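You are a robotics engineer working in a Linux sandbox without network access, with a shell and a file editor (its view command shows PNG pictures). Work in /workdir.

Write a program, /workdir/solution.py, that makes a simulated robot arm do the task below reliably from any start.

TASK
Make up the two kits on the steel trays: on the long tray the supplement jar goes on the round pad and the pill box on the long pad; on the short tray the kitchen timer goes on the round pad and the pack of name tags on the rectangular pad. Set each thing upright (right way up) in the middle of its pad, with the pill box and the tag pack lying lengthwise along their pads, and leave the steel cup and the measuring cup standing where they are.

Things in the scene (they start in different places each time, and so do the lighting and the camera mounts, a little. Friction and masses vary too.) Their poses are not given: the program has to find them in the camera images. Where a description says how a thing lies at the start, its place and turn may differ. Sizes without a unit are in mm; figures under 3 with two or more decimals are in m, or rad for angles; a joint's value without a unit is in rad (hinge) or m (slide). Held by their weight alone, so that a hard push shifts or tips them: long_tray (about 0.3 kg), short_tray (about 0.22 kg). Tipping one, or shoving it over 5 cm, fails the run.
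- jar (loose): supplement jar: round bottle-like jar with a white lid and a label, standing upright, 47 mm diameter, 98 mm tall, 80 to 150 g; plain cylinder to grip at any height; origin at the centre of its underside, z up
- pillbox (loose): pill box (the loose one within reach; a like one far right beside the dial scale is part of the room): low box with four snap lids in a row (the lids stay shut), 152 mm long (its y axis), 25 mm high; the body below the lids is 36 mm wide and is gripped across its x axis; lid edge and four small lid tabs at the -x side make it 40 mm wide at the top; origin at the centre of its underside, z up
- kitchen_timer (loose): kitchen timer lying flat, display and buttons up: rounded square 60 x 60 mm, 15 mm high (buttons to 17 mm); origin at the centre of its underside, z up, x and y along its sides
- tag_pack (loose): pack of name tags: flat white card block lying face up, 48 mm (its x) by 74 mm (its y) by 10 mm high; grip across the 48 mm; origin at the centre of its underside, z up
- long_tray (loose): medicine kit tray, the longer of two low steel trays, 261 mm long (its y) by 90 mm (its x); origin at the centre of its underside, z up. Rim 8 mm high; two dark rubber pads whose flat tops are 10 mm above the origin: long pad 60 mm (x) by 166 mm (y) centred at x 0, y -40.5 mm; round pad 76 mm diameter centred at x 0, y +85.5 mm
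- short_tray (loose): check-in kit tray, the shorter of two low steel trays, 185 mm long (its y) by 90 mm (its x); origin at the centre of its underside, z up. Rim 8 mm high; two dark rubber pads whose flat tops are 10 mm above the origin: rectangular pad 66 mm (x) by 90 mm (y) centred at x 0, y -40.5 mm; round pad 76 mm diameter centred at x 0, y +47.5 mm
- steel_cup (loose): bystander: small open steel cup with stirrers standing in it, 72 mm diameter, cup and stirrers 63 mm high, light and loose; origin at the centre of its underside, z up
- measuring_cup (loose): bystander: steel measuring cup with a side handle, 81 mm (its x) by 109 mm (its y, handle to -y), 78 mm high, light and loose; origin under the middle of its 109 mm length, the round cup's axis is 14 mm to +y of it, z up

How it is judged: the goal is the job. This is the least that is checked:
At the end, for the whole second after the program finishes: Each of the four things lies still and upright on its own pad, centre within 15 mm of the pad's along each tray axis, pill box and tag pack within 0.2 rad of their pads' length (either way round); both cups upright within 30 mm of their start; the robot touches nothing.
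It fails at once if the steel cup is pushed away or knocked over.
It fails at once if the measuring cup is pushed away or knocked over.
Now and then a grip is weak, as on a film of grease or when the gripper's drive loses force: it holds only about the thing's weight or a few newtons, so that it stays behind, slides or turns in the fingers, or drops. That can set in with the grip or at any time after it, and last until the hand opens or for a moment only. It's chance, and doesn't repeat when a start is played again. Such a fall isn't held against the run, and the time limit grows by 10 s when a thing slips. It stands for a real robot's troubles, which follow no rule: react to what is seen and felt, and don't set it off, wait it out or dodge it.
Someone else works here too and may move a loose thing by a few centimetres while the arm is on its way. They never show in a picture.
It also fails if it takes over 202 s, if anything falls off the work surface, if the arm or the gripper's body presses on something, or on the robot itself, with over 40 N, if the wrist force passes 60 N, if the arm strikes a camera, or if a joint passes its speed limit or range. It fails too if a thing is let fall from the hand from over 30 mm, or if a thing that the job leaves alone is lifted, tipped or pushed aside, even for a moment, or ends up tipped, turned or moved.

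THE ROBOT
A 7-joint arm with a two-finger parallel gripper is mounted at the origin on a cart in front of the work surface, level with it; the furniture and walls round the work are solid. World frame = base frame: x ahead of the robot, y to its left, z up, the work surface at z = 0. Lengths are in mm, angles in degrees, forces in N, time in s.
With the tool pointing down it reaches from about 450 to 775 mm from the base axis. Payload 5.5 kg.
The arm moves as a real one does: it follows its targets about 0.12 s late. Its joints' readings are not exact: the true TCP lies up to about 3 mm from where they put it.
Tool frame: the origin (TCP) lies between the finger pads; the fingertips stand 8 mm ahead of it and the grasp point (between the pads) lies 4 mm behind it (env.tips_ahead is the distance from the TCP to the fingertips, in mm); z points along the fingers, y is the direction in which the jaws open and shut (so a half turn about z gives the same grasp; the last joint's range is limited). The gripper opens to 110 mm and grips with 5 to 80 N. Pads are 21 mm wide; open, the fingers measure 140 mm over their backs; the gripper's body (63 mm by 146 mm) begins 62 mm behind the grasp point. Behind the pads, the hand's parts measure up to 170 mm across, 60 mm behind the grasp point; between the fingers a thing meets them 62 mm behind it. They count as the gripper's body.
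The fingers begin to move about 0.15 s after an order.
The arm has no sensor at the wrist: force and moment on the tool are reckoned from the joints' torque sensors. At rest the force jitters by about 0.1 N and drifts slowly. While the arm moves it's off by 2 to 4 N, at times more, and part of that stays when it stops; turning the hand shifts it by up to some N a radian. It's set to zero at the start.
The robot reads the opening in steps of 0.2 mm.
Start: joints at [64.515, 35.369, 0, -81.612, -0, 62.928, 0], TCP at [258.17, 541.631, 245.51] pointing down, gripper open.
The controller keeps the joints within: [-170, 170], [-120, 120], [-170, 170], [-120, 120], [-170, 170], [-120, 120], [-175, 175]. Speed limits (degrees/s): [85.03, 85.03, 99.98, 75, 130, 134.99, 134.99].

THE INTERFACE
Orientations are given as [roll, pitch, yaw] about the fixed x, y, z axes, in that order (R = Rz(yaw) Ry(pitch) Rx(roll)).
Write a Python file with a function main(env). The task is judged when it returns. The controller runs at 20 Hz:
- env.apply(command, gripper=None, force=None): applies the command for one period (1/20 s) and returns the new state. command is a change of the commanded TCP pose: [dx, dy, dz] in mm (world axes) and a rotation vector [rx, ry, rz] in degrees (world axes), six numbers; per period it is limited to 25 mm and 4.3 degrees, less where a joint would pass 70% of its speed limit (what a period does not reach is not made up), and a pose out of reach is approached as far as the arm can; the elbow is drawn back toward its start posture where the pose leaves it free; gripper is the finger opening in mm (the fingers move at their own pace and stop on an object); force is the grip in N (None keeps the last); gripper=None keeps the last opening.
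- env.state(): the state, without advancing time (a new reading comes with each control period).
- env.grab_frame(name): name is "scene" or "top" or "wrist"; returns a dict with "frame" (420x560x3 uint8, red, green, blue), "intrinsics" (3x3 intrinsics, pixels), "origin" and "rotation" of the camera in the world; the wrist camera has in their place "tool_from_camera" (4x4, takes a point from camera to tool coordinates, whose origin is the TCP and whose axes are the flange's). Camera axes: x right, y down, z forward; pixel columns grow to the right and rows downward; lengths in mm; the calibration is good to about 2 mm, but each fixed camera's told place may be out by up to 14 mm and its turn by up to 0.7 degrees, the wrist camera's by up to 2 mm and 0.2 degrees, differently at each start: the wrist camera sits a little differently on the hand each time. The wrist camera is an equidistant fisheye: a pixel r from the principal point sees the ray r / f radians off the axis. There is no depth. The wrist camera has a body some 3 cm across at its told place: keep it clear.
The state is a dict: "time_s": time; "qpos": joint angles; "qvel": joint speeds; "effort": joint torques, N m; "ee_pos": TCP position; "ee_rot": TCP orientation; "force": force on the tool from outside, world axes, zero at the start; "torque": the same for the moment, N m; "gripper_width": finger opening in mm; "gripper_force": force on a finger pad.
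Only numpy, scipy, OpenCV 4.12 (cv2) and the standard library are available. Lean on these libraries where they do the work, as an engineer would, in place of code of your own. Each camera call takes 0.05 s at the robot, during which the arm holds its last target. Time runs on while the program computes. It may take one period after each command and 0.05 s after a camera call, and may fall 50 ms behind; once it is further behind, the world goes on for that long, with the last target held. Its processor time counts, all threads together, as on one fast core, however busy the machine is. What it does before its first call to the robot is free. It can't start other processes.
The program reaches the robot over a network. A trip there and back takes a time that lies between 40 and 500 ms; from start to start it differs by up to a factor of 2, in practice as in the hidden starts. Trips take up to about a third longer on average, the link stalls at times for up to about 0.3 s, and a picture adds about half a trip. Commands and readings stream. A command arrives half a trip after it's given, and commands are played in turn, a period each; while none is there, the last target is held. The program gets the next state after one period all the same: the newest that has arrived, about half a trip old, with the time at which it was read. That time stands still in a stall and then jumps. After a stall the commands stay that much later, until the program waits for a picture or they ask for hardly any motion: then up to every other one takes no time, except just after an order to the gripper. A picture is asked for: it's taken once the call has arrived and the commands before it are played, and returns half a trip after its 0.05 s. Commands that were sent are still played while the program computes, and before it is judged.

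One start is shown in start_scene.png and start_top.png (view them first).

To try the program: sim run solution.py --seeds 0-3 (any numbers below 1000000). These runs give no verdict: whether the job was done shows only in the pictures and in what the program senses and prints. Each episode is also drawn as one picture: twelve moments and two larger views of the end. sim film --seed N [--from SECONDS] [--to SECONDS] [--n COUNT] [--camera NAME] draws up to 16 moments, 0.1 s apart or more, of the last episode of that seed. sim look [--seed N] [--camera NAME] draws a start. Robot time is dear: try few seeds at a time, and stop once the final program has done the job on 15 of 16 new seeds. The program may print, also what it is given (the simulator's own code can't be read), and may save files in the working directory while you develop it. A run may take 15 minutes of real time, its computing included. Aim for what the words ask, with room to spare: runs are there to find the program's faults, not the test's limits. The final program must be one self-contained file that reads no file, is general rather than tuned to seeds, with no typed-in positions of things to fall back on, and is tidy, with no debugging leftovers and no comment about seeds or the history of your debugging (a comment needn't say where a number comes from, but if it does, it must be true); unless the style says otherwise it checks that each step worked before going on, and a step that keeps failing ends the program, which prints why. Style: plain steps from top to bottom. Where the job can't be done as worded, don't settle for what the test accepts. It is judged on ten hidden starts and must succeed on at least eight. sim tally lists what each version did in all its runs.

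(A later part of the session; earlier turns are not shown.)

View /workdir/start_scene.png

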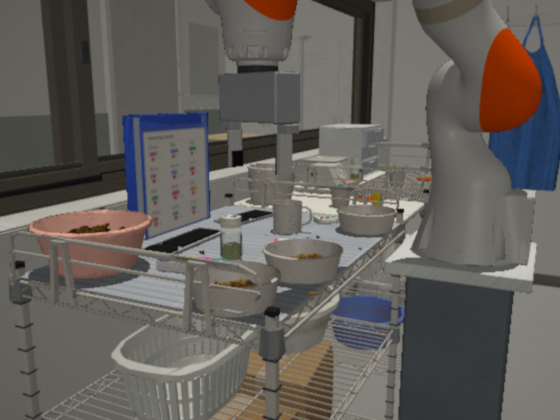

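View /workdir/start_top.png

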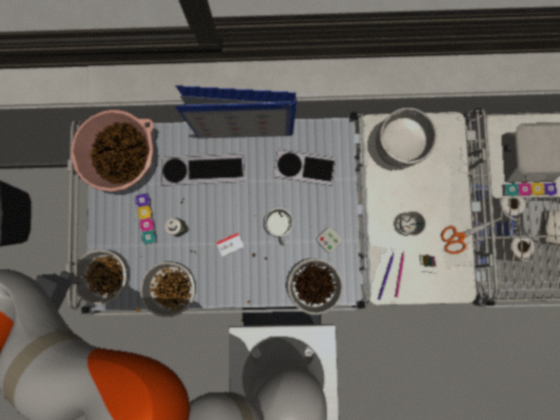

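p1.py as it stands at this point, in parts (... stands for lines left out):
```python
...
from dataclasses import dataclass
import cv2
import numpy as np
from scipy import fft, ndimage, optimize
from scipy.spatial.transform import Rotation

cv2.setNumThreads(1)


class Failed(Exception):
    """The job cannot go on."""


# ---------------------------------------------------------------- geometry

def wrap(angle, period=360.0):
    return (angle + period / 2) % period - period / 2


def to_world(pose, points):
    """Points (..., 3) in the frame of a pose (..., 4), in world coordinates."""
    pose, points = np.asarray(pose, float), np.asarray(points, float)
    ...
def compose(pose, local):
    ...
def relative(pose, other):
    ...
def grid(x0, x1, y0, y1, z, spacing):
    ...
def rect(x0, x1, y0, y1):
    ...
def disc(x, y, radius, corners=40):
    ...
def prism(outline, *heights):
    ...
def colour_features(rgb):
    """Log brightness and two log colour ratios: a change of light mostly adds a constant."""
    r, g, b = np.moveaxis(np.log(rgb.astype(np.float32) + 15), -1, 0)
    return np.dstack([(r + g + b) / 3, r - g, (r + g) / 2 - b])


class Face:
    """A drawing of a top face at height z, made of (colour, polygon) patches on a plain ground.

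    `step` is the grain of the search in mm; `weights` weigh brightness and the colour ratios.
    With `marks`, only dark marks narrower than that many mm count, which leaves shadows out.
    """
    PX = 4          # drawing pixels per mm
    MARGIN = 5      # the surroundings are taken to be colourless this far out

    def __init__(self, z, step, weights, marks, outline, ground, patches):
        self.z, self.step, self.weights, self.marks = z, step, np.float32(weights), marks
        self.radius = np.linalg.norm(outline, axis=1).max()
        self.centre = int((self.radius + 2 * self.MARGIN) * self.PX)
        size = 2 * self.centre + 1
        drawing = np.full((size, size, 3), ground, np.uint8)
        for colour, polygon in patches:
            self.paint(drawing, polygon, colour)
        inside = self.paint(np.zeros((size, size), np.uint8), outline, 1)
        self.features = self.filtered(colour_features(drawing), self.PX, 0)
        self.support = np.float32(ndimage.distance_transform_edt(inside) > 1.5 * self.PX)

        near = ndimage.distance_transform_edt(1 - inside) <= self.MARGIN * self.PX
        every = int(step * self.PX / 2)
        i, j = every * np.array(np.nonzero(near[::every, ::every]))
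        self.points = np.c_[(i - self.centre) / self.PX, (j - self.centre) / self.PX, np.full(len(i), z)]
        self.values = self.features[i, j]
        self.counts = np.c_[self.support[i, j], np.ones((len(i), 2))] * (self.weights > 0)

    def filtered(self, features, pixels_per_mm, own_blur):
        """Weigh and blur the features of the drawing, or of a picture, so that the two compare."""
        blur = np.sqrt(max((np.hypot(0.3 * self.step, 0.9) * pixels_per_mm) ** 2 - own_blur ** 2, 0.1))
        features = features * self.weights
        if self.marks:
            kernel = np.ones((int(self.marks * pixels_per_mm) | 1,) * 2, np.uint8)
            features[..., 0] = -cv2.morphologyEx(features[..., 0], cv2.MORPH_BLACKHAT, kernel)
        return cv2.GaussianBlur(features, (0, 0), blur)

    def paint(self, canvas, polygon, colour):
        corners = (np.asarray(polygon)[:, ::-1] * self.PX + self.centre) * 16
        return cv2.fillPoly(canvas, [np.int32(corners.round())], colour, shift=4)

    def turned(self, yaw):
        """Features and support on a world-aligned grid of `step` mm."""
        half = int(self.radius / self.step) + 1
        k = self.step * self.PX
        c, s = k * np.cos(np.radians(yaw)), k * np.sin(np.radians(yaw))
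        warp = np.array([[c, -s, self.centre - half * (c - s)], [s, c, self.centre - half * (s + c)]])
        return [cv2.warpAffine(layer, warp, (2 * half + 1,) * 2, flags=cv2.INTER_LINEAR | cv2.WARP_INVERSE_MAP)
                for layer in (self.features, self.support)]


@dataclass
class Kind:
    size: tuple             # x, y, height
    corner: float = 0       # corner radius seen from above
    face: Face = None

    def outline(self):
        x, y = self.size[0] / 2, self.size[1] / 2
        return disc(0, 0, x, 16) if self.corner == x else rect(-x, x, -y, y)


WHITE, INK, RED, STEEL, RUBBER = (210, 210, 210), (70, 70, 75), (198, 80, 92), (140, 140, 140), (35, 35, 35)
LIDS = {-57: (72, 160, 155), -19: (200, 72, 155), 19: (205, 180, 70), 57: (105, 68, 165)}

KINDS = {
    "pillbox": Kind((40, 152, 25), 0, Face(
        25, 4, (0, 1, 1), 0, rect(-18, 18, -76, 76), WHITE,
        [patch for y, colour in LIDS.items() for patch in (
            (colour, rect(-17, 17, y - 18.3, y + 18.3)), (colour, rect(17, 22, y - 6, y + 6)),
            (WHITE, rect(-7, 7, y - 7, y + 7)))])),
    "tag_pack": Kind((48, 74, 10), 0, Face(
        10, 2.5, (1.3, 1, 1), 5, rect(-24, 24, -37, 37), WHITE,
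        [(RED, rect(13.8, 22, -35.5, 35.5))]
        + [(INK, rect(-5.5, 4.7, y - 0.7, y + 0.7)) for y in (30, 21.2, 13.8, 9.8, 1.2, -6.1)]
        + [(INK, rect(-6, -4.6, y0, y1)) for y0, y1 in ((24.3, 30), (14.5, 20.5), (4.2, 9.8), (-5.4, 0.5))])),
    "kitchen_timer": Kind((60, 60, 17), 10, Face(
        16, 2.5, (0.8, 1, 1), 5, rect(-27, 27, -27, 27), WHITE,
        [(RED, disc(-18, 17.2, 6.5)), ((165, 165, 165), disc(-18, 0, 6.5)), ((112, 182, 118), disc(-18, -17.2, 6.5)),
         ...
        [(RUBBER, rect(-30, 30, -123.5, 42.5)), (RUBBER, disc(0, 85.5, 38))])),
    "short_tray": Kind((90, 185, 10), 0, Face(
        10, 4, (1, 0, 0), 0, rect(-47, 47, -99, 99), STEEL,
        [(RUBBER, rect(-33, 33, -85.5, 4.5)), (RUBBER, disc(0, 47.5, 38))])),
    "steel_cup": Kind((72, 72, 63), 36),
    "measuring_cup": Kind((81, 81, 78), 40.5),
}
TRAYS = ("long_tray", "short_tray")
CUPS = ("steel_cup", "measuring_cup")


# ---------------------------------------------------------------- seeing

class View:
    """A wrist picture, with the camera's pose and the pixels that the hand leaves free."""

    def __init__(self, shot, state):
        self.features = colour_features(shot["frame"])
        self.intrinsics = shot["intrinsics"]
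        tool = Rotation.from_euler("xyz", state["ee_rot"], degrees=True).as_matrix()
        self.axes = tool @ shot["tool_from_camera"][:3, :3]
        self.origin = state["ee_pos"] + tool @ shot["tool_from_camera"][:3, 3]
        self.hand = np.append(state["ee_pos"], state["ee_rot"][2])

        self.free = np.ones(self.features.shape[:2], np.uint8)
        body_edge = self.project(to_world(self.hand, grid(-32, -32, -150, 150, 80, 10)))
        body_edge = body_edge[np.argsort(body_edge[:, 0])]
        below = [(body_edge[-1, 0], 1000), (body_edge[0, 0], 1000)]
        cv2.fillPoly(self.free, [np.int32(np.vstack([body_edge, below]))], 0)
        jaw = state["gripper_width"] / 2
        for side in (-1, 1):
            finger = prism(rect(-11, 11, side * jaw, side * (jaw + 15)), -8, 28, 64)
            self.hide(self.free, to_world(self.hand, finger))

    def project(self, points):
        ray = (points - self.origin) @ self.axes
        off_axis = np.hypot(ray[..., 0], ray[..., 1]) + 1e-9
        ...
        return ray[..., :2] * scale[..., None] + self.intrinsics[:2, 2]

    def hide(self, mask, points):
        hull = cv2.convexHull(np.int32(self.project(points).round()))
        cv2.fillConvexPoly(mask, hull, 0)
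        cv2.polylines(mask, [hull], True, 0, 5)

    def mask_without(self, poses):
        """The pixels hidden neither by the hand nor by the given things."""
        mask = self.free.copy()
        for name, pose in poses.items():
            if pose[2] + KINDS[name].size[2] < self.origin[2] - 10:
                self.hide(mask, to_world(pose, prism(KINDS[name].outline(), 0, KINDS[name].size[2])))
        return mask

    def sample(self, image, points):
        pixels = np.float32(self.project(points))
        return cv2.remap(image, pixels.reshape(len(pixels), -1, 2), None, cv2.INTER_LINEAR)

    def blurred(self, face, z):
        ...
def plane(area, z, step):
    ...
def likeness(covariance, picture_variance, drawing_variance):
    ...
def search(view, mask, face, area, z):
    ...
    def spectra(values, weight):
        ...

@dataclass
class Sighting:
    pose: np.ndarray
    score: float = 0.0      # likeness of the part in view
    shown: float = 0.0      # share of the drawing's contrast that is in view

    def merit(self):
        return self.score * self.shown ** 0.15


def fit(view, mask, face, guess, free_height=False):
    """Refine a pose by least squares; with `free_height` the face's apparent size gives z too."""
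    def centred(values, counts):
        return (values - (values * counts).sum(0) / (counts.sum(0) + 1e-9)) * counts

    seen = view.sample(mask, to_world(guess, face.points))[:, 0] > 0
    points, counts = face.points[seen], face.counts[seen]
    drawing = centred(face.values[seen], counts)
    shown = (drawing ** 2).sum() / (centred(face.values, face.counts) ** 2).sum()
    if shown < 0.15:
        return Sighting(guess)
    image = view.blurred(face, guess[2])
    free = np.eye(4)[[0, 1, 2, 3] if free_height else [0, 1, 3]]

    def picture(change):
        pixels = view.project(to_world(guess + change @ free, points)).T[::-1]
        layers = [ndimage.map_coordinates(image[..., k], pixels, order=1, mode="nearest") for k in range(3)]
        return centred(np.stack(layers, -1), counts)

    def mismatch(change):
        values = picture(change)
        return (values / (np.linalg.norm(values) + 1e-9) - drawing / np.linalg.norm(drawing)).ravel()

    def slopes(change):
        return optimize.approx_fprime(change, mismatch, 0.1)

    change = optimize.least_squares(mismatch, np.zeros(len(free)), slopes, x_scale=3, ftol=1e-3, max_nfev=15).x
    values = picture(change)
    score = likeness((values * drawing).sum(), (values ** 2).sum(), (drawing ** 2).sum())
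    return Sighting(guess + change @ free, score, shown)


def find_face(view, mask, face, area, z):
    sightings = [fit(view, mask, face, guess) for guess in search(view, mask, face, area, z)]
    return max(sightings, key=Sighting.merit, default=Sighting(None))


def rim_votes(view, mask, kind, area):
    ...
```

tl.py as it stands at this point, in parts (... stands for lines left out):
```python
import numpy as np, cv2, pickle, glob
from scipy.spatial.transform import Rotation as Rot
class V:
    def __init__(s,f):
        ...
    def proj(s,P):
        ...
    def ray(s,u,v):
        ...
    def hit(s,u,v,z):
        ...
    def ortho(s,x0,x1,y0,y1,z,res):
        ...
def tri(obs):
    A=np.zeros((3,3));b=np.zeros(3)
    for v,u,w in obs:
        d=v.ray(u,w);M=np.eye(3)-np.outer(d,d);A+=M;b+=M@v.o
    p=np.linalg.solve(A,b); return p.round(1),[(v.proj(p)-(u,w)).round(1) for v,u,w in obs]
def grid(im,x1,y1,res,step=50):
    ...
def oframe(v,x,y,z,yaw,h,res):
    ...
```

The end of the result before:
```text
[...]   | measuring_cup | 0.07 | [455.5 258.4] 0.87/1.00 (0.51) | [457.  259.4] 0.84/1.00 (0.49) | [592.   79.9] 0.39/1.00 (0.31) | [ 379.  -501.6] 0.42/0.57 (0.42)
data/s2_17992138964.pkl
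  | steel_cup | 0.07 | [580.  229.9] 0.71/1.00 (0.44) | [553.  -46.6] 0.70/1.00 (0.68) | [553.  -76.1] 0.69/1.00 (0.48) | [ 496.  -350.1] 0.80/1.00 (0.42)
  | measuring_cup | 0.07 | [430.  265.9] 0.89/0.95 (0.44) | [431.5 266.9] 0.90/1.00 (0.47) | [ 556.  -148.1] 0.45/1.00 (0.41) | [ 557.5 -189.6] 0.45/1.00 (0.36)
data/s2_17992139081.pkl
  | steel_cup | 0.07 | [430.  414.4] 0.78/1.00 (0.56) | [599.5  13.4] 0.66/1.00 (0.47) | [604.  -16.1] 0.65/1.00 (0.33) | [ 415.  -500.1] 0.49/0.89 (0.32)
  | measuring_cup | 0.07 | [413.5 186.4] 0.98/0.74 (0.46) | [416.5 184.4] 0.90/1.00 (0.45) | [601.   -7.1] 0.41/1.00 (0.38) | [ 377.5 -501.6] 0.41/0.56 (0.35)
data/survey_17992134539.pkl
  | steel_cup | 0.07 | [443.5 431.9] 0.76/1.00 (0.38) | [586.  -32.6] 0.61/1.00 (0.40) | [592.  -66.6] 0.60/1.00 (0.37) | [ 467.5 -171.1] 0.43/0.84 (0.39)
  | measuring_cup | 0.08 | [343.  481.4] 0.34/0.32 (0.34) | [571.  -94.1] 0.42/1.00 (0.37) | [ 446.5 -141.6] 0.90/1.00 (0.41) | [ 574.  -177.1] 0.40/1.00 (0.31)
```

```bash
cd /workdir; cat > t3.py <<'E'
from tl import *
rows=[]
for p,c,ids in zip(sorted(glob.glob('data/s2_*')),[(439.5,62.5),(456,259),(431,266),(415,185)],[(0,1,2,3),(0,1,2,3),(0,1,2,3),(0,1,2,3)]):
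    out,log=pickle.load(open(p,'rb')); vs=[V(f) for f in out]
    rows.append(np.hstack([oframe(vs[i],*c,62,0,90,.4) for i in ids]))
cv2.imwrite('m0.png',np.vstack(rows)[...,::-1])
E
python3 t3.py
```

View /workdir/m0.png

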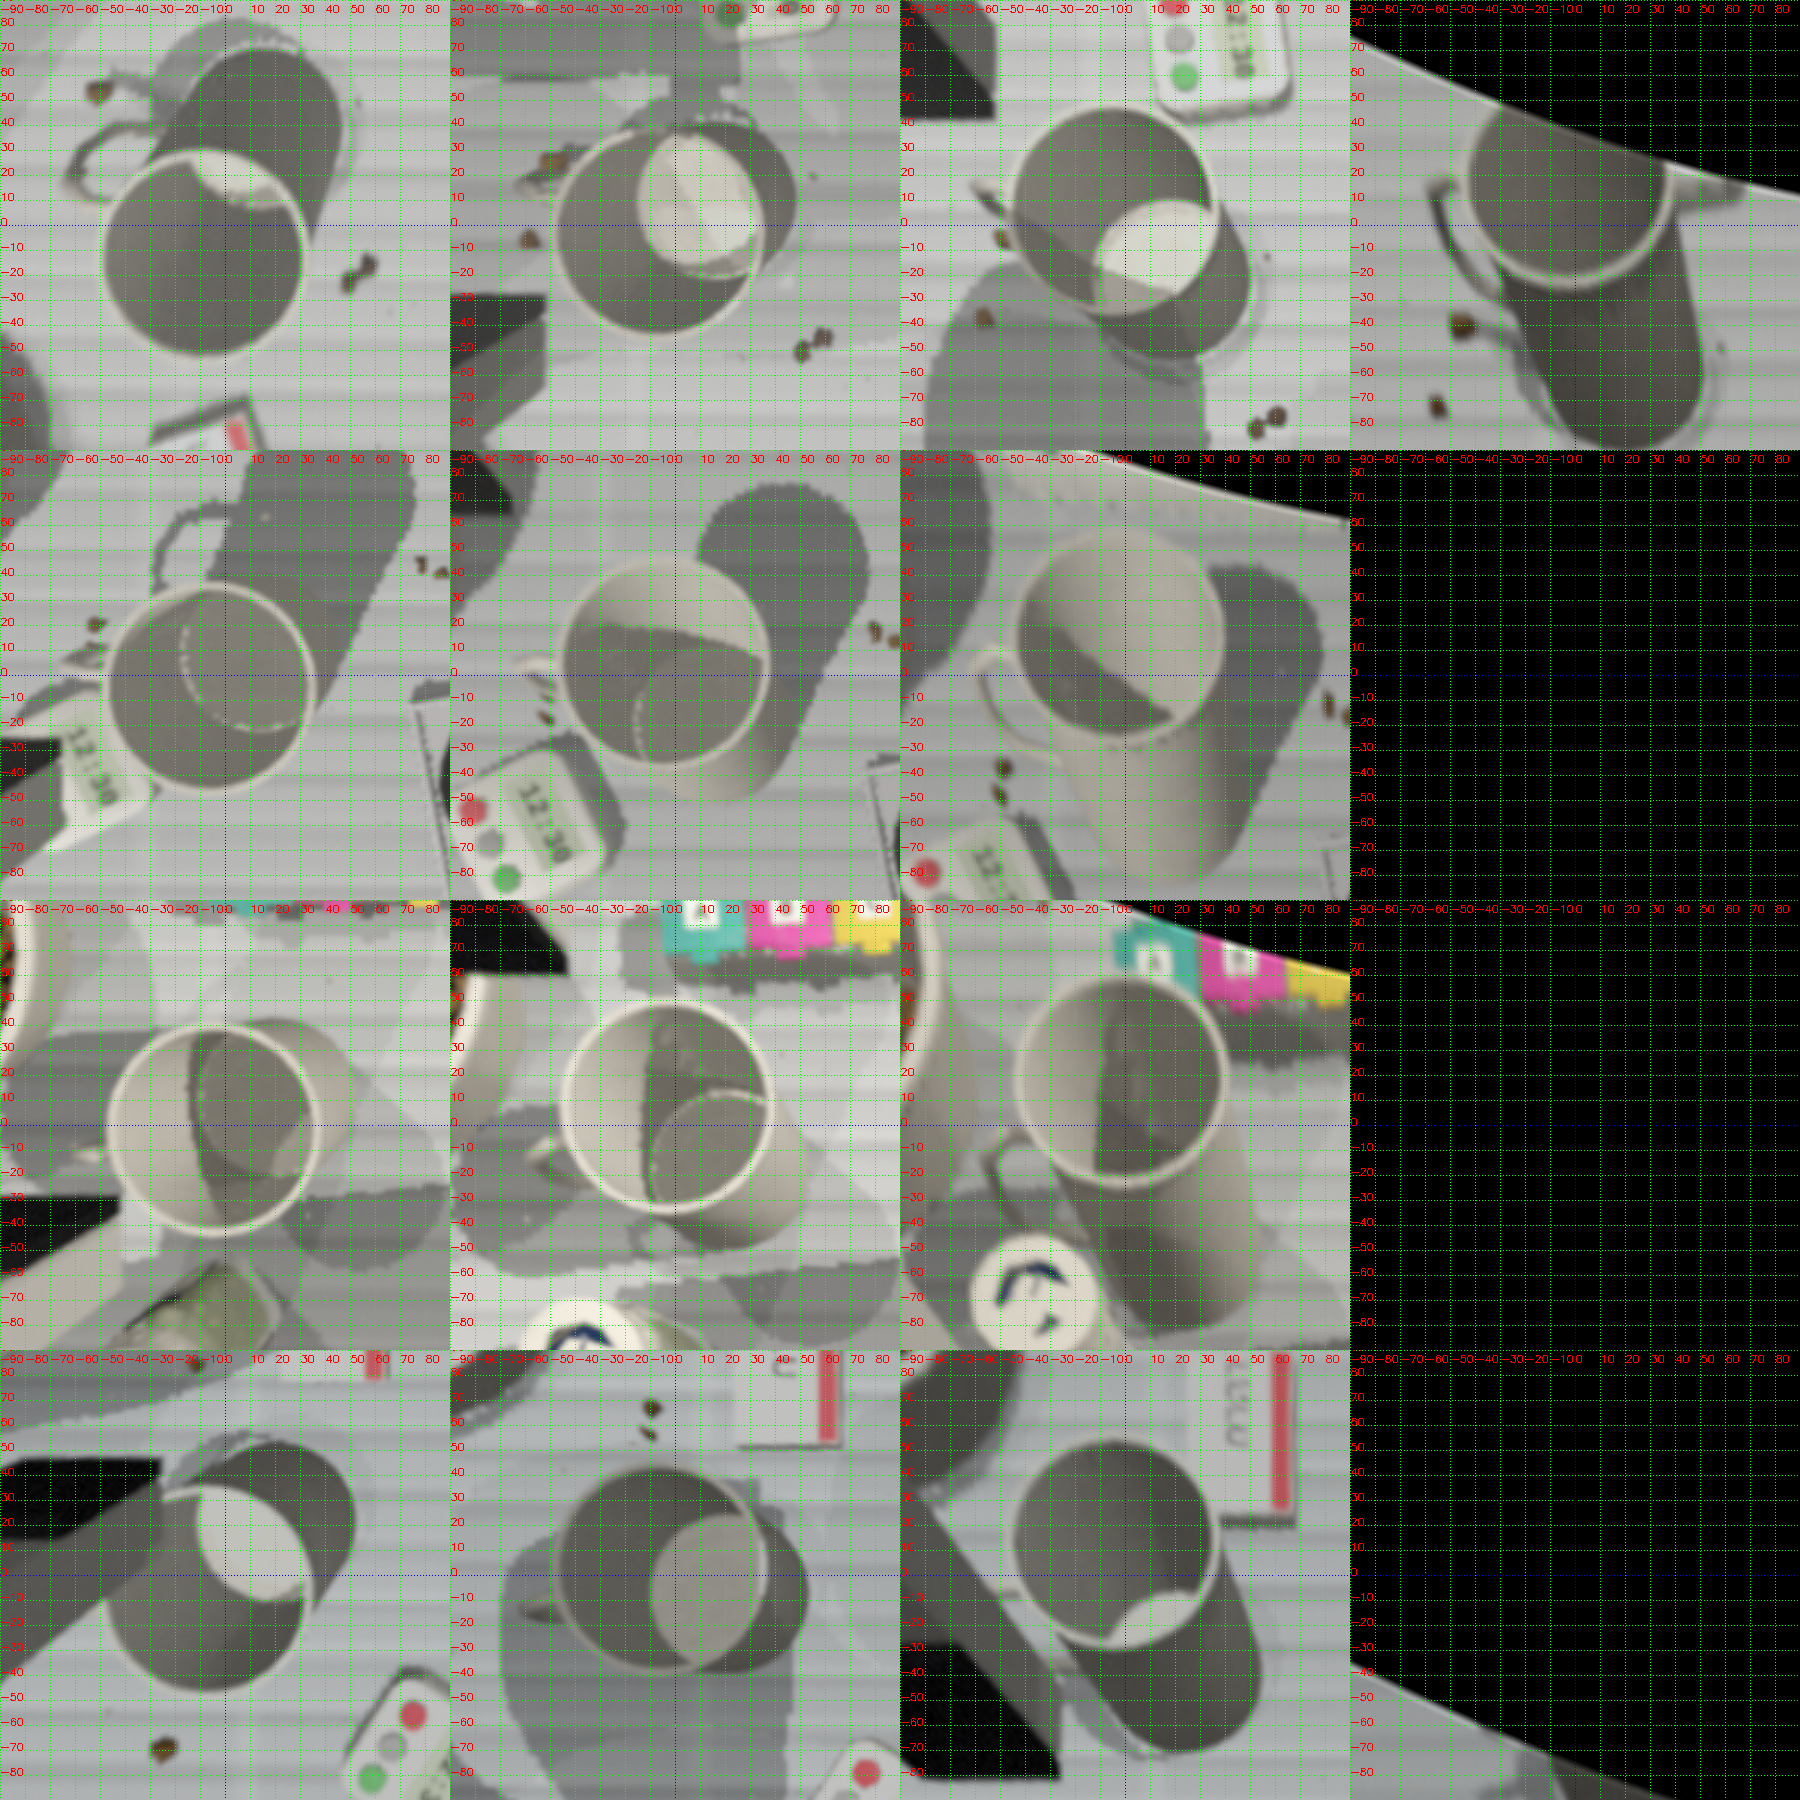

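```bash
cd /workdir; python3 - <<'E'
s=open('p1.py').read()
s=s.replace("disc(-18, 17.2, 6.5)","disc(-18, 17, 6.4)").replace("disc(-18, 0, 6.5)","disc(-18, 0, 6.4)").replace("disc(-18, -17.2, 6.5)","disc(-18, -17, 6.4)")
s=s.replace("(1.3, 1, 1), 5","(1.8, 1, 1), 5").replace("(0.8, 1, 1), 5","(1.1, 1, 1), 5")
s=s.replace("def __init__(self, z, step, weights, marks, outline, ground, patches):\n        self.z, self.step, self.weights, self.marks = z, step, np.float32(weights), marks",
"def __init__(self, z, step, weights, marks, outline, ground, patches, twin=None):\n        self.z, self.step, self.weights, self.marks, self.twin = z, step, np.float32(weights), marks, twin")
s=s.replace("which leaves shadows out.\n","which leaves shadows out.\n    `twin` is a relative pose in which the face looks nearly the same.\n")
s=s.replace("(4.2, 9.8), (-5.4, 0.5))])),","(4.2, 9.8), (-5.4, 0.5))],\n        twin=np.array([35.8, 0, 0, 180]))),")
s=s.replace('''class Failed(Exception):
    """The job cannot go on."""
''','''class Failed(Exception):
    """The job cannot go on."""


class Setback(Exception):
    """This try at a thing went wrong; the hand is empty and another try can follow."""
''')
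s=s.replace('''    def mask_without(self, poses):
        """The pixels hidden neither by the hand nor by the given things."""
        mask = self.free.copy()
        for name, pose in poses.items():
            if pose[2] + KINDS[name].size[2] < self.origin[2] - 10:
                self.hide(mask, to_world(pose, prism(KINDS[name].outline(), 0, KINDS[name].size[2])))
        return mask
''','''    def mask_without(self, poses, z):
        """The pixels taken up neither by the hand nor by the given things' tops and sides above z."""
        mask = self.free.copy()
        for name, pose in poses.items():
            kind = KINDS[name]
            top = kind.size[2]
            if np.linalg.norm(pose[:2] - self.origin[:2]) < 3 * (self.origin[2] - pose[2] - top) + kind.size[1]:
                self.hide(mask, to_world(pose, prism(kind.outline(), np.clip(z - pose[2], 0, top), top)))
        return mask
''')
s=s.replace('''    def merit(self):
        return self.score * self.shown ** 0.15
''','''    def merit(self):
        return self.score * self.shown ** 0.15

    def is_good(self):
        return self.merit() > 0.7
''')
s=s.replace('''    return max(sightings, key=Sighting.merit, default=Sighting(None))
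''','''    best = max(sightings, key=Sighting.merit, default=Sighting(None))
    if face.twin is not None and best.pose is not None:
        return max(best, fit(view, mask, face, compose(best.pose, face.twin)), key=Sighting.merit)
    return best
''')
s=s.replace('''def fit(view, mask, face, guess, free_height=False):
    """Refine a pose by least squares; with `free_height` the face's apparent size gives z too."""''','''def fit(view, mask, face, guess):
    """Refine the x, y and yaw of a guessed pose by least squares."""''')
s=s.replace("free = np.eye(4)[[0, 1, 2, 3] if free_height else [0, 1, 3]]","free = np.eye(4)[[0, 1, 3]]")
s=s.replace("np.zeros(len(free))","np.zeros(3)")
s=s.replace('''TRAYS = ("long_tray", "short_tray")
CUPS = ("steel_cup", "measuring_cup")
''','''TRAYS = ("long_tray", "short_tray")
CUPS = ("steel_cup", "measuring_cup")
PAD_HEIGHT = 10


@dataclass
class Job:
    """How a thing is gripped and where it goes."""
    tray: str
    pad_y: float            # centre of its pad along the tray
    width: float            # between the jaws
    symmetry: float         # it is gripped, and lies on its pad, alike after each turn of so many degrees
    lengthwise: bool        # its turn on the pad matters
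    tip_heights: tuple      # of the fingertips above its underside, best first
    off_centre: float       # how far from its middle it may be gripped


JOBS = {
    "pillbox": Job("long_tray", -40.5, 37, 180, True, (5, 9, 13.5), 12),
    "tag_pack": Job("short_tray", -40.5, 48, 180, True, (3.5,), 12),
    "kitchen_timer": Job("short_tray", 47.5, 60, 90, False, (4, 7), 6),
    "jar": Job("long_tray", 85.5, 47, 30, False, (76, 82), 0),
}
''')
open('p1.py','w').write(s)
E
cat > p2.py <<'E'


class Scene:
    """Where each loose thing was last seen."""

    def __init__(self):
        self.poses = {}

    def mask(self, view, name):
        """The pixels in which a thing may show. A tray hides nothing that can lie on it."""
        others = {other: pose for other, pose in self.poses.items()
                  if other != name and not (other in TRAYS and name in JOBS)}
        return view.mask_without(others, KINDS[name].size[2])

    def tray_under(self, pose):
        for tray in TRAYS:
            if tray in self.poses:
                if np.all(np.abs(relative(self.poses[tray], pose)[:2]) < np.divide(KINDS[tray].size[:2], 2)):
                    return tray
        return None

    def record(self, view, name, pose):
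        """Note a sighting, moved along the line of sight to the level that the thing must rest on."""
        level = PAD_HEIGHT if name in JOBS and self.tray_under(pose) else 0
        ray = pose[:3] + (0, 0, KINDS[name].face.z) - view.origin
        self.poses[name] = pose + np.append(ray * (level - pose[2]) / ray[2], 0)

    def find(self, views, name, areas, z=0):
        """Search for a thing, in one area for each view; tells whether it was found."""
        if name in CUPS:
            return self.find_cup(views, name, areas)
        sightings = [find_face(view, self.mask(view, name), KINDS[name].face, area, z)
                     for view, area in zip(views, areas)]
        best = np.argmax([sighting.merit() for sighting in sightings])
        if sightings[best].is_good():
            self.record(views[best], name, sightings[best].pose)
        return sightings[best].is_good()

    def find_cup(self, views, name, areas):
        best, centre = 0.55, None
        for view, area in zip(views, areas):
            votes, shown, points = rim_votes(view, self.mask(view, name), KINDS[name], area)
            votes = votes / np.maximum(shown, 0.85)
            if votes.max() > best:
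                best, centre = votes.max(), points.reshape(-1, 3)[votes.argmax()]
        if centre is not None:
            self.poses[name] = np.array([centre[0], centre[1], 0, 0])
        return centre is not None

    def follow(self, view, name, span=70):
        """Find a thing again near its last place; tells whether it was found."""
        x, y, z = self.poses[name][:3]
        return self.find([view], name, [(x - span, x + span, y - span, y + span)], z)

    def refresh(self, view, names):
        """Follow those of the things that should be in plain view and no longer are where they were."""
        for name in names:
            if name in CUPS:
                self.follow(view, name, 50)
                continue
            sighting = fit(view, self.mask(view, name), KINDS[name].face, self.poses[name])
            stayed = sighting.score > 0.8 and np.linalg.norm(sighting.pose[:2] - self.poses[name][:2]) < 7
            if sighting.shown > (0.25 if name in TRAYS else 0.9) and not stayed:
                self.follow(view, name)

    def pad(self, name):
        return compose(self.poses[JOBS[name].tray], [0, JOBS[name].pad_y, PAD_HEIGHT, 0])

    def obstacles(self, *left_out):
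        rows = list(FURNITURE)
        for name, (x, y, z, yaw) in self.poses.items():
            if name not in left_out:
                kind = KINDS[name]
                rows.append((x, y, yaw, kind.size[0] / 2, kind.size[1] / 2, kind.corner, z + kind.size[2]))
                if name == "steel_cup":         # the stirrers stand out of it
                    rows.append((x, y, 0, 26, 26, 26, 95))
                if name == "measuring_cup":     # the handle, anywhere within 30 degrees of the robot's side
                    rows.append((x - 44, y, 0, 24, 36, 20, 68))
        return np.float32(rows)


# ---------------------------------------------------------------- keeping clear

# The room's fixed furniture as rounded boxes: x, y, yaw, half sizes, corner radius, top.
FURNITURE = [
    (770, 97, 0, 40, 152, 0, 305),          # sign
    (475, -245, 0, 290, 7, 0, 90),          # rail between the carts
    (475, -600, 0, 290, 20, 0, 90),         # right rail
    (475, 610, 0, 290, 20, 0, 90),          # left rail
    (675, 483, 0, 122, 122, 122, 100),      # pink bowl
    (748, 375, 0, 22, 22, 22, 100),         # its lug
    (692, -378, 0, 84, 84, 84, 110),        # stack of bowls
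    (275, -102, 0, 80, 80, 80, 62),         # three feed bowls
    (271, 328, 0, 80, 80, 80, 62),
    (311, 525, 0, 80, 80, 80, 62),
    (390, -530, 0, 45, 40, 20, 10),         # scissors
    (320, -445, 0, 25, 25, 10, 45),         # clip of cards
]
TIPS = 8            # the fingertips stand this far below the TCP
SPEED_LIMITS = np.array([85, 85, 75, 135, 135])


def hand_shape(opening):
    """Points on the undersides of fingers, body, camera and wrist, in the frame of the hand's pose."""
    jaw, half = opening / 2, max(73, opening / 2 + 30)
    return np.vstack([
        grid(-11, 11, jaw, jaw + 15, -TIPS, 15), grid(-11, 11, -jaw, -jaw - 15, -TIPS, 15),
        grid(-31.5, 31.5, -half, half, 64, 21), grid(-95, -50, -2, 39, 110, 23),
        prism(disc(0, 0, 55, 12), 150), prism(disc(0, 0, 72, 24), 195)])


def loaded_shape(name, held, opening):
    """The hand with a thing in it at the relative pose `held`."""
    x, y = np.divide(KINDS[name].size[:2], 2)
    underside = prism(KINDS[name].outline(), 0) if name == "jar" else grid(-x, x, -y, y, 0, 20)
    return np.vstack([hand_shape(opening), to_world(held, underside)])


def gaps(poses, shape, obstacles):
    """Sideways and upward gaps, each indexed by pose, point of the shape and obstacle."""
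    points = np.float32(to_world(np.asarray(poses)[:, None], shape))[..., None]
    x, y, yaw, half_x, half_y, corner, top = obstacles.T
    c, s = np.cos(np.radians(yaw)), np.sin(np.radians(yaw))
    dx, dy = points[:, :, 0] - x, points[:, :, 1] - y
    u = np.maximum(np.abs(c * dx + s * dy) - (half_x - corner), 0)
    v = np.maximum(np.abs(c * dy - s * dx) - (half_y - corner), 0)
    return np.sqrt(u * u + v * v) - corner, points[:, :, 2] - top


def clearance(poses, shape, obstacles):
    return np.maximum(*gaps(poses, shape, obstacles)).min((1, 2))


def joints(poses):
    """Joints 1, 2, 4 (unsigned), 6 and 7 in degrees, for the elbow straight up."""
    x, y, z, yaw = np.asarray(poses).T
    out, up = np.hypot(x, y), z + 275.5 - 360
    elbow = np.arccos(np.clip((out ** 2 + up ** 2 - 420 ** 2 - 400 ** 2) / (2 * 420 * 400), -1, 1))
    shoulder = np.arctan2(out, up) - np.arctan2(400 * np.sin(elbow), 420 + 400 * np.cos(elbow))
    base = np.arctan2(y, x)
    return np.degrees([base, shoulder, elbow, np.pi - shoulder - elbow, np.pi + base - np.radians(yaw)]).T


def in_reach(poses):
    q = joints(poses)
    return (q[:, 2] < 119.5) & (q[:, 2] > 15) & (np.abs(q[:, 4]) < 160)


def unwound(poses):
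    """The same poses, with the yaw that the last joint's range gives them."""
    poses = np.array(poses, float)
    bearing = np.degrees(np.arctan2(poses[:, 1], poses[:, 0]))
    poses[:, 3] = bearing + (poses[:, 3] - bearing) % 360
    return poses


def rate(poses, shape, obstacles, now):
    """Clearance of candidate poses, and a cost that shuns tight spots and long turns from `now`."""
    room = np.where(in_reach(poses), clearance(poses, shape, obstacles), -100)
    return room, 3 * np.maximum(6 - room, 0) + 0.4 * np.maximum(18 - room, 0) + 0.02 * np.abs(poses[:, 3] - now[3])


@dataclass
class Grasp:
    pose: np.ndarray
    opening: float
    room: float


def plan_grasp(scene, name, now):
    job, thing = JOBS[name], scene.poses[name]
    obstacles = scene.obstacles(name, scene.tray_under(thing))
    turns = np.arange(0, 360, job.symmetry) + (now[3] if name == "jar" else thing[3] + 90)
    options = [(turn, tips, offset) for turn in turns for tips in job.tip_heights
               for offset in {0, job.off_centre, -job.off_centre}]
    poses = unwound([compose([*thing[:3], turn], [offset, 0, tips + TIPS, 0]) for turn, tips, offset in options])
    dislike = np.array([0.3 * (tips - job.tip_heights[0]) + 0.3 * abs(offset) for _, tips, offset in options])
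    ranked = []
    for slack, slack_dislike in ((24, 0), (15, 2.5)):
        room, cost = rate(poses, hand_shape(job.width + slack), obstacles, now)
        best = np.argmin(cost + dislike)
        ranked.append((cost[best] + dislike[best] + slack_dislike, Grasp(poses[best], job.width + slack, room[best])))
    return min(ranked, key=lambda option: option[0])[1]


def plan_placing(scene, name, held, now):
    """The hand's pose for setting a thing down: mid-pad, or as little aside as sign and rail demand."""
    job, pad = JOBS[name], scene.pad(name)
    shifts = np.vstack([[(0, 0)]] + [disc(0, 0, distance, 8) for distance in (3, 5, 7, 9)])
    turns = np.arange(0, 360, job.symmetry) + (90 + held[3] - pad[3] if name == "jar" else 0)
    options = [np.array([*shift, 0.5, turn]) for shift in shifts for turn in turns]
    hand_from_thing = relative(held, np.zeros(4))
    poses = unwound([compose(compose(pad, option), hand_from_thing) for option in options])
    room, cost = rate(poses, loaded_shape(name, held, job.width + RELEASE), scene.obstacles(name, job.tray), now)
    best = np.argmin(cost + [np.hypot(*option[:2]) for option in options])
    return poses[best], room[best], options[best][:2]


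def plan_route(start, goal, shape, obstacles):
    """Poses from above `start` to above `goal` along the curve that has to climb least."""
    side, above = gaps([start, goal], shape, obstacles)
    margins = np.clip(np.where(above < 1, side, np.inf).min((0, 1)) - 1, 1, 20)
    length = np.linalg.norm(goal[:2] - start[:2]) + 1.5 * abs(goal[3] - start[3])
    u = np.linspace(0, 1, int(length / 14) + 8)
    bows = [(a, b) for a in (0, 70, 150, -50) for b in (0, -70, -150, 50)]
    turnings = (u, 1 - (1 - u) ** 3, u ** 3)
    routes = []
    for (bow_start, bow_goal), turning in ((bow, turning) for bow in bows for turning in turnings):
        route = start + np.outer(u, goal - start)
        route[:, 0] += 3 * u * (1 - u) * ((1 - u) * bow_start + u * bow_goal)
        route[:, 3] = start[3] + turning * (goal[3] - start[3])
        if not in_reach(route).all():
            continue
        side, above = gaps(route, shape, obstacles)
        climb = np.where(side < margins, np.maximum(10 - above, 0), 0).max((1, 2))
        along = np.r_[0, np.cumsum(np.linalg.norm(np.diff(route * (1, 1, 0, 1.5), axis=0), axis=1))]
        climb = (climb - 1.2 * np.abs(along - along[:, None])).max(1)
        climb = ndimage.uniform_filter1d(ndimage.maximum_filter1d(climb, 3), 3)
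        tightness = np.maximum(20 - np.maximum(side, above + 10 + climb[:, None, None]).min((1, 2)), 0)
        route[:, 2] += climb
        if in_reach(route).all():
            routes.append((along[-1] * (1 + climb.mean() / 15 + tightness.mean() / 5) + 2 * climb.max(), route))
            if climb.max() < 1 and tightness.mean() < 2:
                break
    if not routes:
        raise Failed(f"no way within the arm's reach to {goal.round()}")
    return min(routes, key=lambda option: option[0])[1]


# ---------------------------------------------------------------- moving

PERIOD = 0.05
FREE_SPEED, CARRY_SPEED, FINE_SPEED = 250, 150, 40
GRIP, LIGHT_GRIP = 25, 8        # N; the light grip lets a thing slide rather than be pressed onto its pad
RELEASE = 14                    # the jaws open by this much to let go
BUMP = 35                       # N


class Arm:
    def __init__(self, env):
        self.env = env
        self.state = env.state()
        self.pose = unwound([[*self.state["ee_pos"], self.state["ee_rot"][2]]])[0]
        self.opening = self.state["gripper_width"]
        self.held_width = None
        self.dropped_at = None
        level = Rotation.from_euler("xyz", [180, 0, self.pose[3]], degrees=True)
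        tilt = level * Rotation.from_euler("xyz", self.state["ee_rot"], degrees=True).inv()
        self.state = env.apply(np.r_[0, 0, 0, tilt.as_rotvec(degrees=True)])

    def step(self, pose, **gripper):
        dx, dy, dz, turn = pose - self.pose
        self.state = self.env.apply([dx, dy, dz, 0, 0, turn], **gripper)
        self.pose = np.array(pose, float)
        if self.held_width and self.dropped_at is None and self.state["gripper_width"] < self.held_width - 6:
            self.dropped_at = np.append(self.state["ee_pos"], self.state["ee_rot"][2])

    def wait(self, periods):
        for _ in range(periods):
            self.step(self.pose)

    def follow(self, route, speed, stop_on_drop=False):
        """Run through the poses, easing in and out, with every joint well below its speed limit."""
        route = np.vstack([self.pose, route])
        moves = np.diff(route, axis=0)
        times = np.max([np.linalg.norm(moves[:, :3], axis=1) / speed, np.abs(moves[:, 3]) / 70,
                        (np.abs(np.diff(joints(route), axis=0)) / (0.52 * SPEED_LIMITS)).max(1)], axis=0)
        times = np.r_[0, np.cumsum(times + 1e-6)]
        periods = int(np.ceil(times[-1] / PERIOD))
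        ease = 8 if speed > FINE_SPEED else 4
        clock = np.cumsum(np.convolve(np.full(periods, times[-1] / periods), np.full(ease, 1 / ease)))
        poses = np.stack([np.interp(clock, times, column) for column in route.T], -1)
        for count, pose in enumerate(poses):
            self.step(pose)
            if np.linalg.norm(self.state["force"]) > BUMP:
                for earlier in poses[count::-1][:20]:
                    self.step(earlier)
                raise Failed(f"the hand ran into something near {pose.round()}")
            if stop_on_drop and self.dropped_at is not None:
                for lead in np.cumsum(np.linspace(0.85, 0.1, 6)):
                    self.step(np.array([np.interp(count + lead, np.arange(len(poses)), column) for column in poses.T]))
                return

    def move(self, goal, speed):
        if np.abs(goal - self.pose).max() > 0.05:
            self.follow(np.linspace(self.pose, goal, 10)[1:], speed)

    def move_to_height(self, z, speed):
        self.move(np.array([*self.pose[:2], z, self.pose[3]]), speed)

    def travel(self, goal, shape, obstacles):
        speed = CARRY_SPEED if self.held_width else FREE_SPEED
        route = plan_route(self.pose, goal, shape, obstacles)
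        self.move(route[0], speed)
        self.follow(route, speed, stop_on_drop=bool(self.held_width))
        if self.dropped_at is None:
            self.move(goal, speed)

    def look(self):
        """Come to rest and take a picture; the rest pose also corrects any motion the arm fell short of."""
        self.wait(7)
        shot = self.env.grab_frame("wrist")
        self.state = self.env.state()
        view = View(shot, self.state)
        error = relative(self.pose, view.hand)
        if np.abs(error).max() > 1:
            if np.abs(self.state["qvel"]).max() > 0.3:
                return self.look()
            self.pose = compose(self.pose, error)
        return view

    def open(self, opening):
        self.opening, self.held_width, self.dropped_at = opening, None, None
        self.step(self.pose, gripper=opening, force=GRIP)

    def wait_for_jaws(self, done):
        deadline = self.state["time_s"] + 4
        while not done(self.state["gripper_width"]):
            if self.state["time_s"] > deadline:
                return False
            self.wait(1)
        return True

    def close(self):
        """Close the jaws until they stand still; returns their opening."""
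        self.step(self.pose, gripper=0, force=GRIP)
        self.wait_for_jaws(lambda width: width < self.opening - 4)
        while True:
            width, since = self.state["gripper_width"], self.state["time_s"]
            while self.state["time_s"] < since + 0.2:
                self.wait(1)
            if abs(self.state["gripper_width"] - width) < 0.5:
                return self.state["gripper_width"]


# ---------------------------------------------------------------- the steps of the job

SURVEY_POSES = [np.array([492, y, 290, 180.0]) for y in (350, 150, -70, -320)]
LOOK_HEIGHT = 175       # of the TCP, for a look at a thing and its neighbours
HOVER = 14              # the fingertips wait this far above a thing for the last look
CARRY_HEIGHT = 17       # of a carried thing's underside: low, so that it lands upright if it slips
TRIES = 5
LAST_START = 178        # s; a try begun later would not be finished in time


def survey(arm, scene, names):
    """Look along the whole work surface and find the named things."""
    poses = SURVEY_POSES if arm.pose[1] > 0 else SURVEY_POSES[::-1]
    views = []
    for pose in poses:
        arm.travel(pose, hand_shape(arm.opening), scene.obstacles())
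        views.append(arm.look())
    areas = [(340, 700, view.hand[1] - 170, view.hand[1] + 150) for view in views]
    return [name for name in names if not scene.find(views, name, areas)]


def find_everything(arm, scene):
    missing = [*TRAYS, *JOBS, "measuring_cup", "steel_cup"]
    for _ in range(2):
        missing = survey(arm, scene, missing)
        if not missing:
            return
    raise Failed(f"cannot find: {', '.join(missing)}")


def choose_next(arm, scene, names):
    """The first thing with plenty of room round it, or else the one with the most."""
    return max(names, key=lambda name: min(plan_grasp(scene, name, arm.pose).room, 10))


def look_from_above(arm, scene, name):
    """Bring the thing's pose, and its neighbours', up to date."""
    grasp = plan_grasp(scene, name, arm.pose)
    options = [(*grasp.pose[:2] + (shift, 0), LOOK_HEIGHT, grasp.pose[3] + turn)
               for shift in (0, 40, -40, -90) for turn in (0, 90, -90)]
    poses = unwound(options)
    _, cost = rate(poses, hand_shape(110), scene.obstacles(), grasp.pose)
    arm.open(max(grasp.opening, 80))
    arm.travel(poses[np.argmin(cost + 0.05 * np.abs(poses[:, 0] - grasp.pose[0]))], hand_shape(110), scene.obstacles())
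    view = arm.look()
    found = scene.follow(view, name, 110)
    scene.refresh(view, [other for other in (*JOBS, *TRAYS, *CUPS) if other != name])
    if not found and survey(arm, scene, [name]):
        raise Failed(f"cannot see the {name} right way up anywhere")


def line_up(arm, scene, name):
    """Hover just over the thing until a fresh picture agrees with where the hand is."""
    grasp = plan_grasp(scene, name, arm.pose)
    for _ in range(4):
        if grasp.room < 2:
            raise Setback("no room for the hand round it")
        opening = grasp.opening
        hover = grasp.pose.copy()
        hover[2] = scene.poses[name][2] + KINDS[name].size[2] + HOVER + TIPS
        shape = hand_shape(max(opening, arm.opening))
        arm.open(opening)
        arm.travel(hover, shape, scene.obstacles(*TRAYS))
        if not scene.follow(arm.look(), name, 50):
            raise Setback("it is no longer under the hand")
        grasp = plan_grasp(scene, name, arm.pose)
        off = np.abs(grasp.pose - arm.pose)[[0, 1, 3]].max()
        if off < 6 and grasp.opening <= opening and grasp.room >= 2:
            arm.open(grasp.opening)
            return grasp
    raise Setback("it does not stay put")


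def let_go(arm, scene, name, held):
    """Open the jaws round a thing that stands on something, and rise clear of it."""
    scene.poses[name] = compose(arm.pose, held)
    arm.wait(3)
    opening = JOBS[name].width + RELEASE
    arm.open(max(opening, arm.state["gripper_width"]))
    if not arm.wait_for_jaws(lambda width: width > opening - 2):
        raise Failed("the jaws do not open")
    arm.move_to_height(arm.pose[2] + 30, CARRY_SPEED)


def set_down(arm, scene, name, held, pose):
    arm.step(arm.pose, gripper=0, force=LIGHT_GRIP)
    arm.wait(3)
    arm.move(np.array([*pose[:2], arm.pose[2], pose[3]]), FINE_SPEED)
    arm.move(pose, FINE_SPEED)
    let_go(arm, scene, name, held)


def check_not_dropped(arm, scene, name, held):
    """If the jaws have closed on nothing, note where the thing fell, rise, and give up this try."""
    if arm.dropped_at is not None:
        scene.poses[name] = compose(arm.dropped_at, held) * (1, 1, 0, 1)
        arm.held_width = arm.dropped_at = None
        arm.move_to_height(max(arm.pose[2], LOOK_HEIGHT), FREE_SPEED)
        raise Setback("it slipped out of the fingers")


def sits_firmly(arm, view, name, held):
    expected = compose(view.hand, held)
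    sighting = fit(view, view.free, KINDS[name].face, expected)
    in_place = sighting.score > 0.65 and np.linalg.norm(sighting.pose[:2] - expected[:2]) < 4
    return in_place and arm.state["gripper_force"] > GRIP / 2


def pick_up(arm, scene, name, grasp):
    """Grip the thing and lift it to carrying height; returns its pose relative to the hand."""
    job, thing = JOBS[name], scene.poses[name]
    arm.move(np.array([*grasp.pose[:2], arm.pose[2], grasp.pose[3]]), FINE_SPEED)
    arm.move(grasp.pose, 2 * FINE_SPEED)
    held = relative(grasp.pose, thing)
    width = arm.close()
    if abs(width - job.width) > 5:
        let_go(arm, scene, name, held)
        raise Setback(f"the jaws stopped at {width:.0f} mm instead of {job.width} mm")
    arm.held_width = width
    arm.move_to_height(grasp.pose[2] + CARRY_HEIGHT - thing[2], FINE_SPEED)
    view = arm.look()
    arm.wait(1)
    check_not_dropped(arm, scene, name, held)
    if not sits_firmly(arm, view, name, held):
        set_down(arm, scene, name, held, grasp.pose + (0, 0, 0.5, 0))
        raise Setback("the grip was not firm")
    return held


def carry_to_pad(arm, scene, name, held):
    """Carry the thing to just over its pad and set it down; returns its planned offset from mid-pad."""
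    tray, origin = JOBS[name].tray, arm.pose.copy()
    for leg in range(3):
        pose, room, offset = plan_placing(scene, name, held, arm.pose)
        if room < 1:
            if leg == 0:
                set_down(arm, scene, name, held, origin + (0, 0, scene.poses[name][2] - CARRY_HEIGHT + 0.5, 0))
                raise Setback("no room for the hand at its pad")
            raise Failed(f"the {tray} has moved to where the hand has no room")
        over = pose + (0, 0, CARRY_HEIGHT - PAD_HEIGHT - 0.5, 0)
        arm.travel(over, loaded_shape(name, held, JOBS[name].width), scene.obstacles(name, *TRAYS))
        check_not_dropped(arm, scene, name, held)
        view = arm.look()
        scene.poses[name] = compose(view.hand, held)
        before = scene.pad(name)
        scene.refresh(view, [tray])
        arm.wait(1)
        check_not_dropped(arm, scene, name, held)
        if np.linalg.norm(scene.pad(name)[:2] - before[:2]) < 7:
            set_down(arm, scene, name, held, pose)
            return offset
    raise Failed(f"the {tray} does not stay put")


def is_on_pad(scene, name, offset):
    x, y, _, yaw = relative(scene.pad(name), scene.poses[name])
    aligned = not JOBS[name].lengthwise or abs(wrap(yaw, 180)) < 5
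    return aligned and np.all(np.abs([x, y]) < np.minimum(6 + np.abs(offset), 12.5))


def check_placing(arm, scene, name, offset):
    arm.move_to_height(LOOK_HEIGHT, FREE_SPEED)
    view = arm.look()
    if not scene.follow(view, name):
        raise Setback("it is not to be seen on its pad")
    scene.refresh(view, [JOBS[name].tray])
    if not is_on_pad(scene, name, offset):
        raise Setback("it did not end up in the middle of its pad")


def inspect_kits(arm, scene, offsets):
    """Look at both trays once more; returns the things that are not as they should be."""
    wrong = []
    for tray in sorted(TRAYS, key=lambda tray: abs(scene.poses[tray][1] - arm.pose[1])):
        x, y = scene.poses[tray][:2]
        arm.travel(np.array([np.clip(x - 70, 450, 590), y - 18, 230, 180]), hand_shape(arm.opening), scene.obstacles())
        view = arm.look()
        seen = {name: scene.follow(view, name) for name, job in JOBS.items() if job.tray == tray}
        scene.follow(view, tray)
        for name in seen:
            x, y, _, yaw = relative(scene.pad(name), scene.poses[name])
            turn = f", {wrap(yaw, 180):+.1f} deg" if JOBS[name].lengthwise else ""
            print(f"{name}: {x:+.1f}, {y:+.1f} mm{turn} from mid-pad" if seen[name] else f"{name}: not seen on its tray")
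            if not (seen[name] and is_on_pad(scene, name, offsets[name])):
                wrong.append(name)
    return wrong


def make_up_kits(arm, scene):
    find_everything(arm, scene)
    to_do, offsets, tries = list(JOBS), {}, dict.fromkeys(JOBS, 0)
    while to_do:
        name = choose_next(arm, scene, to_do)
        tries[name] += 1
        if tries[name] > TRIES:
            raise Failed(f"the {name} went wrong {TRIES} times")
        if arm.state["time_s"] > LAST_START:
            raise Failed(f"out of time with the {name} still to do")
        try:
            look_from_above(arm, scene, name)
            grasp = line_up(arm, scene, name)
            held = pick_up(arm, scene, name, grasp)
            offsets[name] = carry_to_pad(arm, scene, name, held)
            check_placing(arm, scene, name, offsets[name])
        except Setback as setback:
            print(f"{arm.state['time_s']:.0f} s: {name}: {setback}")
            arm.move_to_height(max(arm.pose[2], LOOK_HEIGHT), FREE_SPEED)
            continue
        print(f"{arm.state['time_s']:.0f} s: {name} placed")
        to_do.remove(name)
        if not to_do:
            to_do = inspect_kits(arm, scene, offsets)


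def main(env):
    try:
        make_up_kits(Arm(env), Scene())
        print("Both kits are made up.")
    except Failed as failure:
        print(f"Stopped: {failure}")
E
cat p1.py p2.py > solution.py
cat > t4.py <<'E'
from solution import *
import pickle,glob,time
np.set_printoptions(precision=1,suppress=True)
for p in sorted(glob.glob('data/s2_*')):
    out,log=pickle.load(open(p,'rb')); vs=[View(f,f['state']) for f in out][:4]
    sc=Scene(); t=time.process_time()
    areas=[(340, 700, view.hand[1] - 170, view.hand[1] + 150) for view in vs]
    for n in [*TRAYS,*JOBS,"measuring_cup", "steel_cup"]: print(n,sc.find(vs,n,areas),sc.poses.get(n),end='; ')
    print(time.process_time()-t)
    for n in JOBS:
        t=time.process_time()
        g=plan_grasp(sc,n,vs[-1].hand%np.array([1e9,1e9,1e9,360])); held=relative(g.pose,sc.poses[n]); p,room,off=plan_placing(sc,n,held,g.pose)
        r=plan_route(g.pose+(0,0,17,0),p+(0,0,6.5,0),loaded_shape(n,held,50),sc.obstacles(n,*TRAYS))
        print('  ',n,g,p,room,off,'climb',(r[:,2]-r[0,2]).max().round(),(r[:,2]-g.pose[2]).mean().round(),round(time.process_time()-t,2))
E
OMP_NUM_THREADS=1 python3 t4.py
```

```text
long_tray True [ 593.4 -126.3    0.   356.2]; short_tray True [610.4 141.    0.    7.6]; pillbox True [ 481.1 -427.6    0.   279. ]; tag_pack True [ 423.5 -107.     0.    19.4]; kitchen_timer True [464.  168.8   0.    8.3]; jar True [457.8 291.5   0.  188.1]; measuring_cup True [440.5  61.5   0.    0. ]; steel_cup True [497.5 405.    0.    0. ]; 3.648028751
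   pillbox Grasp(pose=array([ 481.1, -427.6,   13. ,  189. ]), opening=61, room=np.float32(37.885162)) [ 591.3 -157.8   23.5  266.2] 3.0797272 [0. 9.] climb 83.0 70.0 0.05
   tag_pack Grasp(pose=array([ 423.5, -107. ,   11.5,  109.4]), opening=72, room=np.float32(13.5)) [615.8 100.9  22.   97.6] 37.690002 [0. 0.] climb 0.0 17.0 0.01
   kitchen_timer Grasp(pose=array([464. , 168.8,  12. ,  98.3]), opening=84, room=np.float32(29.698914)) [604.1 188.1  22.5  97.6] 49.403442 [0. 0.] climb 0.0 17.0 0.01
   jar Grasp(pose=array([457.8, 291.5,  84. , 180. ]), opening=71, room=np.float32(33.191162)) [599.1 -41.   94.5 180. ] 35.901184 [0. 0.] climb 0.0 17.0 0.04
long_tray True [ 647.1 -127.5    0.     0.3]; short_tray True [587.3 153.1   0.   10.9]; pillbox True [462.5 411.5   0.  262.9]; tag_pack True [ 430.2 -140.4    0.   344.3]; kitchen_timer True [374.9 206.7   0.   25.9]; jar True [425.2 -13.3   0.  230.3]; measuring_cup True [457. 259.   0.   0.]; steel_cup True [ 442. -397.    0.    0.]; 3.808851574
   pillbox Grasp(pose=array([462.5, 411.5,  13. , 172.9]), opening=61, room=np.float32(23.0)) [ 647.3 -159.    23.5   90.3] 2.9551392 [0. 9.] climb 16.0 20.0 0.07
   tag_pack Grasp(pose=array([ 430.2, -140.4,   11.5,  254.3]), opening=72, room=np.float32(13.5)) [595.  113.3  22.  280.9] 57.399475 [0. 0.] climb 0.0 17.0 0.02
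   kitchen_timer Grasp(pose=array([374.9, 206.7,  15. , 205.9]), opening=84, room=np.float32(11.0)) [578.4 199.7  25.5 190.9] 36.48072 [0. 0.] climb 0.0 67.0 0.04
   jar Grasp(pose=array([425.2, -13.3,  84. , 180. ]), opening=71, room=np.float32(64.33206)) [646.8 -42.   94.5 150. ] 11.23291 [0. 0.] climb 0.0 17.0 0.02
long_tray True [581.7 131.    0.  356.6]; short_tray True [ 556.6 -118.4    0.     6.1]; pillbox True [484.8 376.8   0.  273.3]; tag_pack True [ 426.8 -145.7    0.   353.1]; kitchen_timer True [423.1 -29.3   0.    2.4]; jar True [409.  167.4   0.  252.5]; measuring_cup True [431.5 266.5   0.    0. ]; steel_cup True [ 496.  -350.5    0.     0. ]; 3.615052560999999
   pillbox Grasp(pose=array([496.8, 377.5,  13. , 183.3]), opening=61, room=np.float32(12.09547)) [580.  102.6  23.5 266.6] 35.33464 [0. 0.] climb 10.0 47.0 0.05
   tag_pack Grasp(pose=array([ 426.8, -145.7,   11.5,  263.1]), opening=72, room=np.float32(13.5)) [ 560.9 -158.6   22.   276.1] 40.039352 [0. 0.] climb 0.0 17.0 0.01
   kitchen_timer Grasp(pose=array([423.1, -29.3,  12. , 182.4]), opening=84, room=np.float32(20.074646)) [551.6 -71.1  22.5 186.1] 19.981186 [0. 0.] climb 0.0 17.0 0.01
   jar Grasp(pose=array([409. , 167.4,  84. , 240. ]), opening=71, room=np.float32(29.95697)) [586.7 216.4  94.5 240. ] 64.31915 [0. 0.] climb 0.0 17.0 0.02
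long_tray True [629.7 234.4   0.  356.7]; short_tray True [605.9 -49.    0.  355.8]; pillbox True [ 482.4 -438.5    0.   267.5]; tag_pack True [443.8 289.6   0.    0.8]; kitchen_timer True [489.7  79.    0.  327. ]; jar True [458.1 -92.    0.  148.4]; measuring_cup True [416.5 185.5   0.    0. ]; steel_cup True [430. 414.   0.   0.]; 3.615888321
   pillbox Grasp(pose=array([ 482.4, -438.5,   13. ,  177.5]), opening=61, room=np.float32(40.54084)) [627.3 193.9  23.5 266.7] 27.949219 [0. 0.] climb 83.0 47.0 0.07
   tag_pack Grasp(pose=array([443.8, 289.6,  11.5,  90.8]), opening=72, room=np.float32(19.7295)) [602.9 -89.4  22.   85.8] 47.764282 [0. 0.] climb 0.0 27.0 0.05
   kitchen_timer Grasp(pose=array([489.7,  79. ,  12. , 147. ]), opening=84, room=np.float32(47.439186)) [609.4  -1.6  22.5 175.8] 25.753601 [0. 0.] climb 0.0 17.0 0.01
   jar Grasp(pose=array([458.1, -92. ,  84. , 180. ]), opening=71, room=np.float32(73.02072)) [634.7 319.7  94.5 240. ] 22.724533 [0. 0.] climb 0.0 17.0 0.04
```

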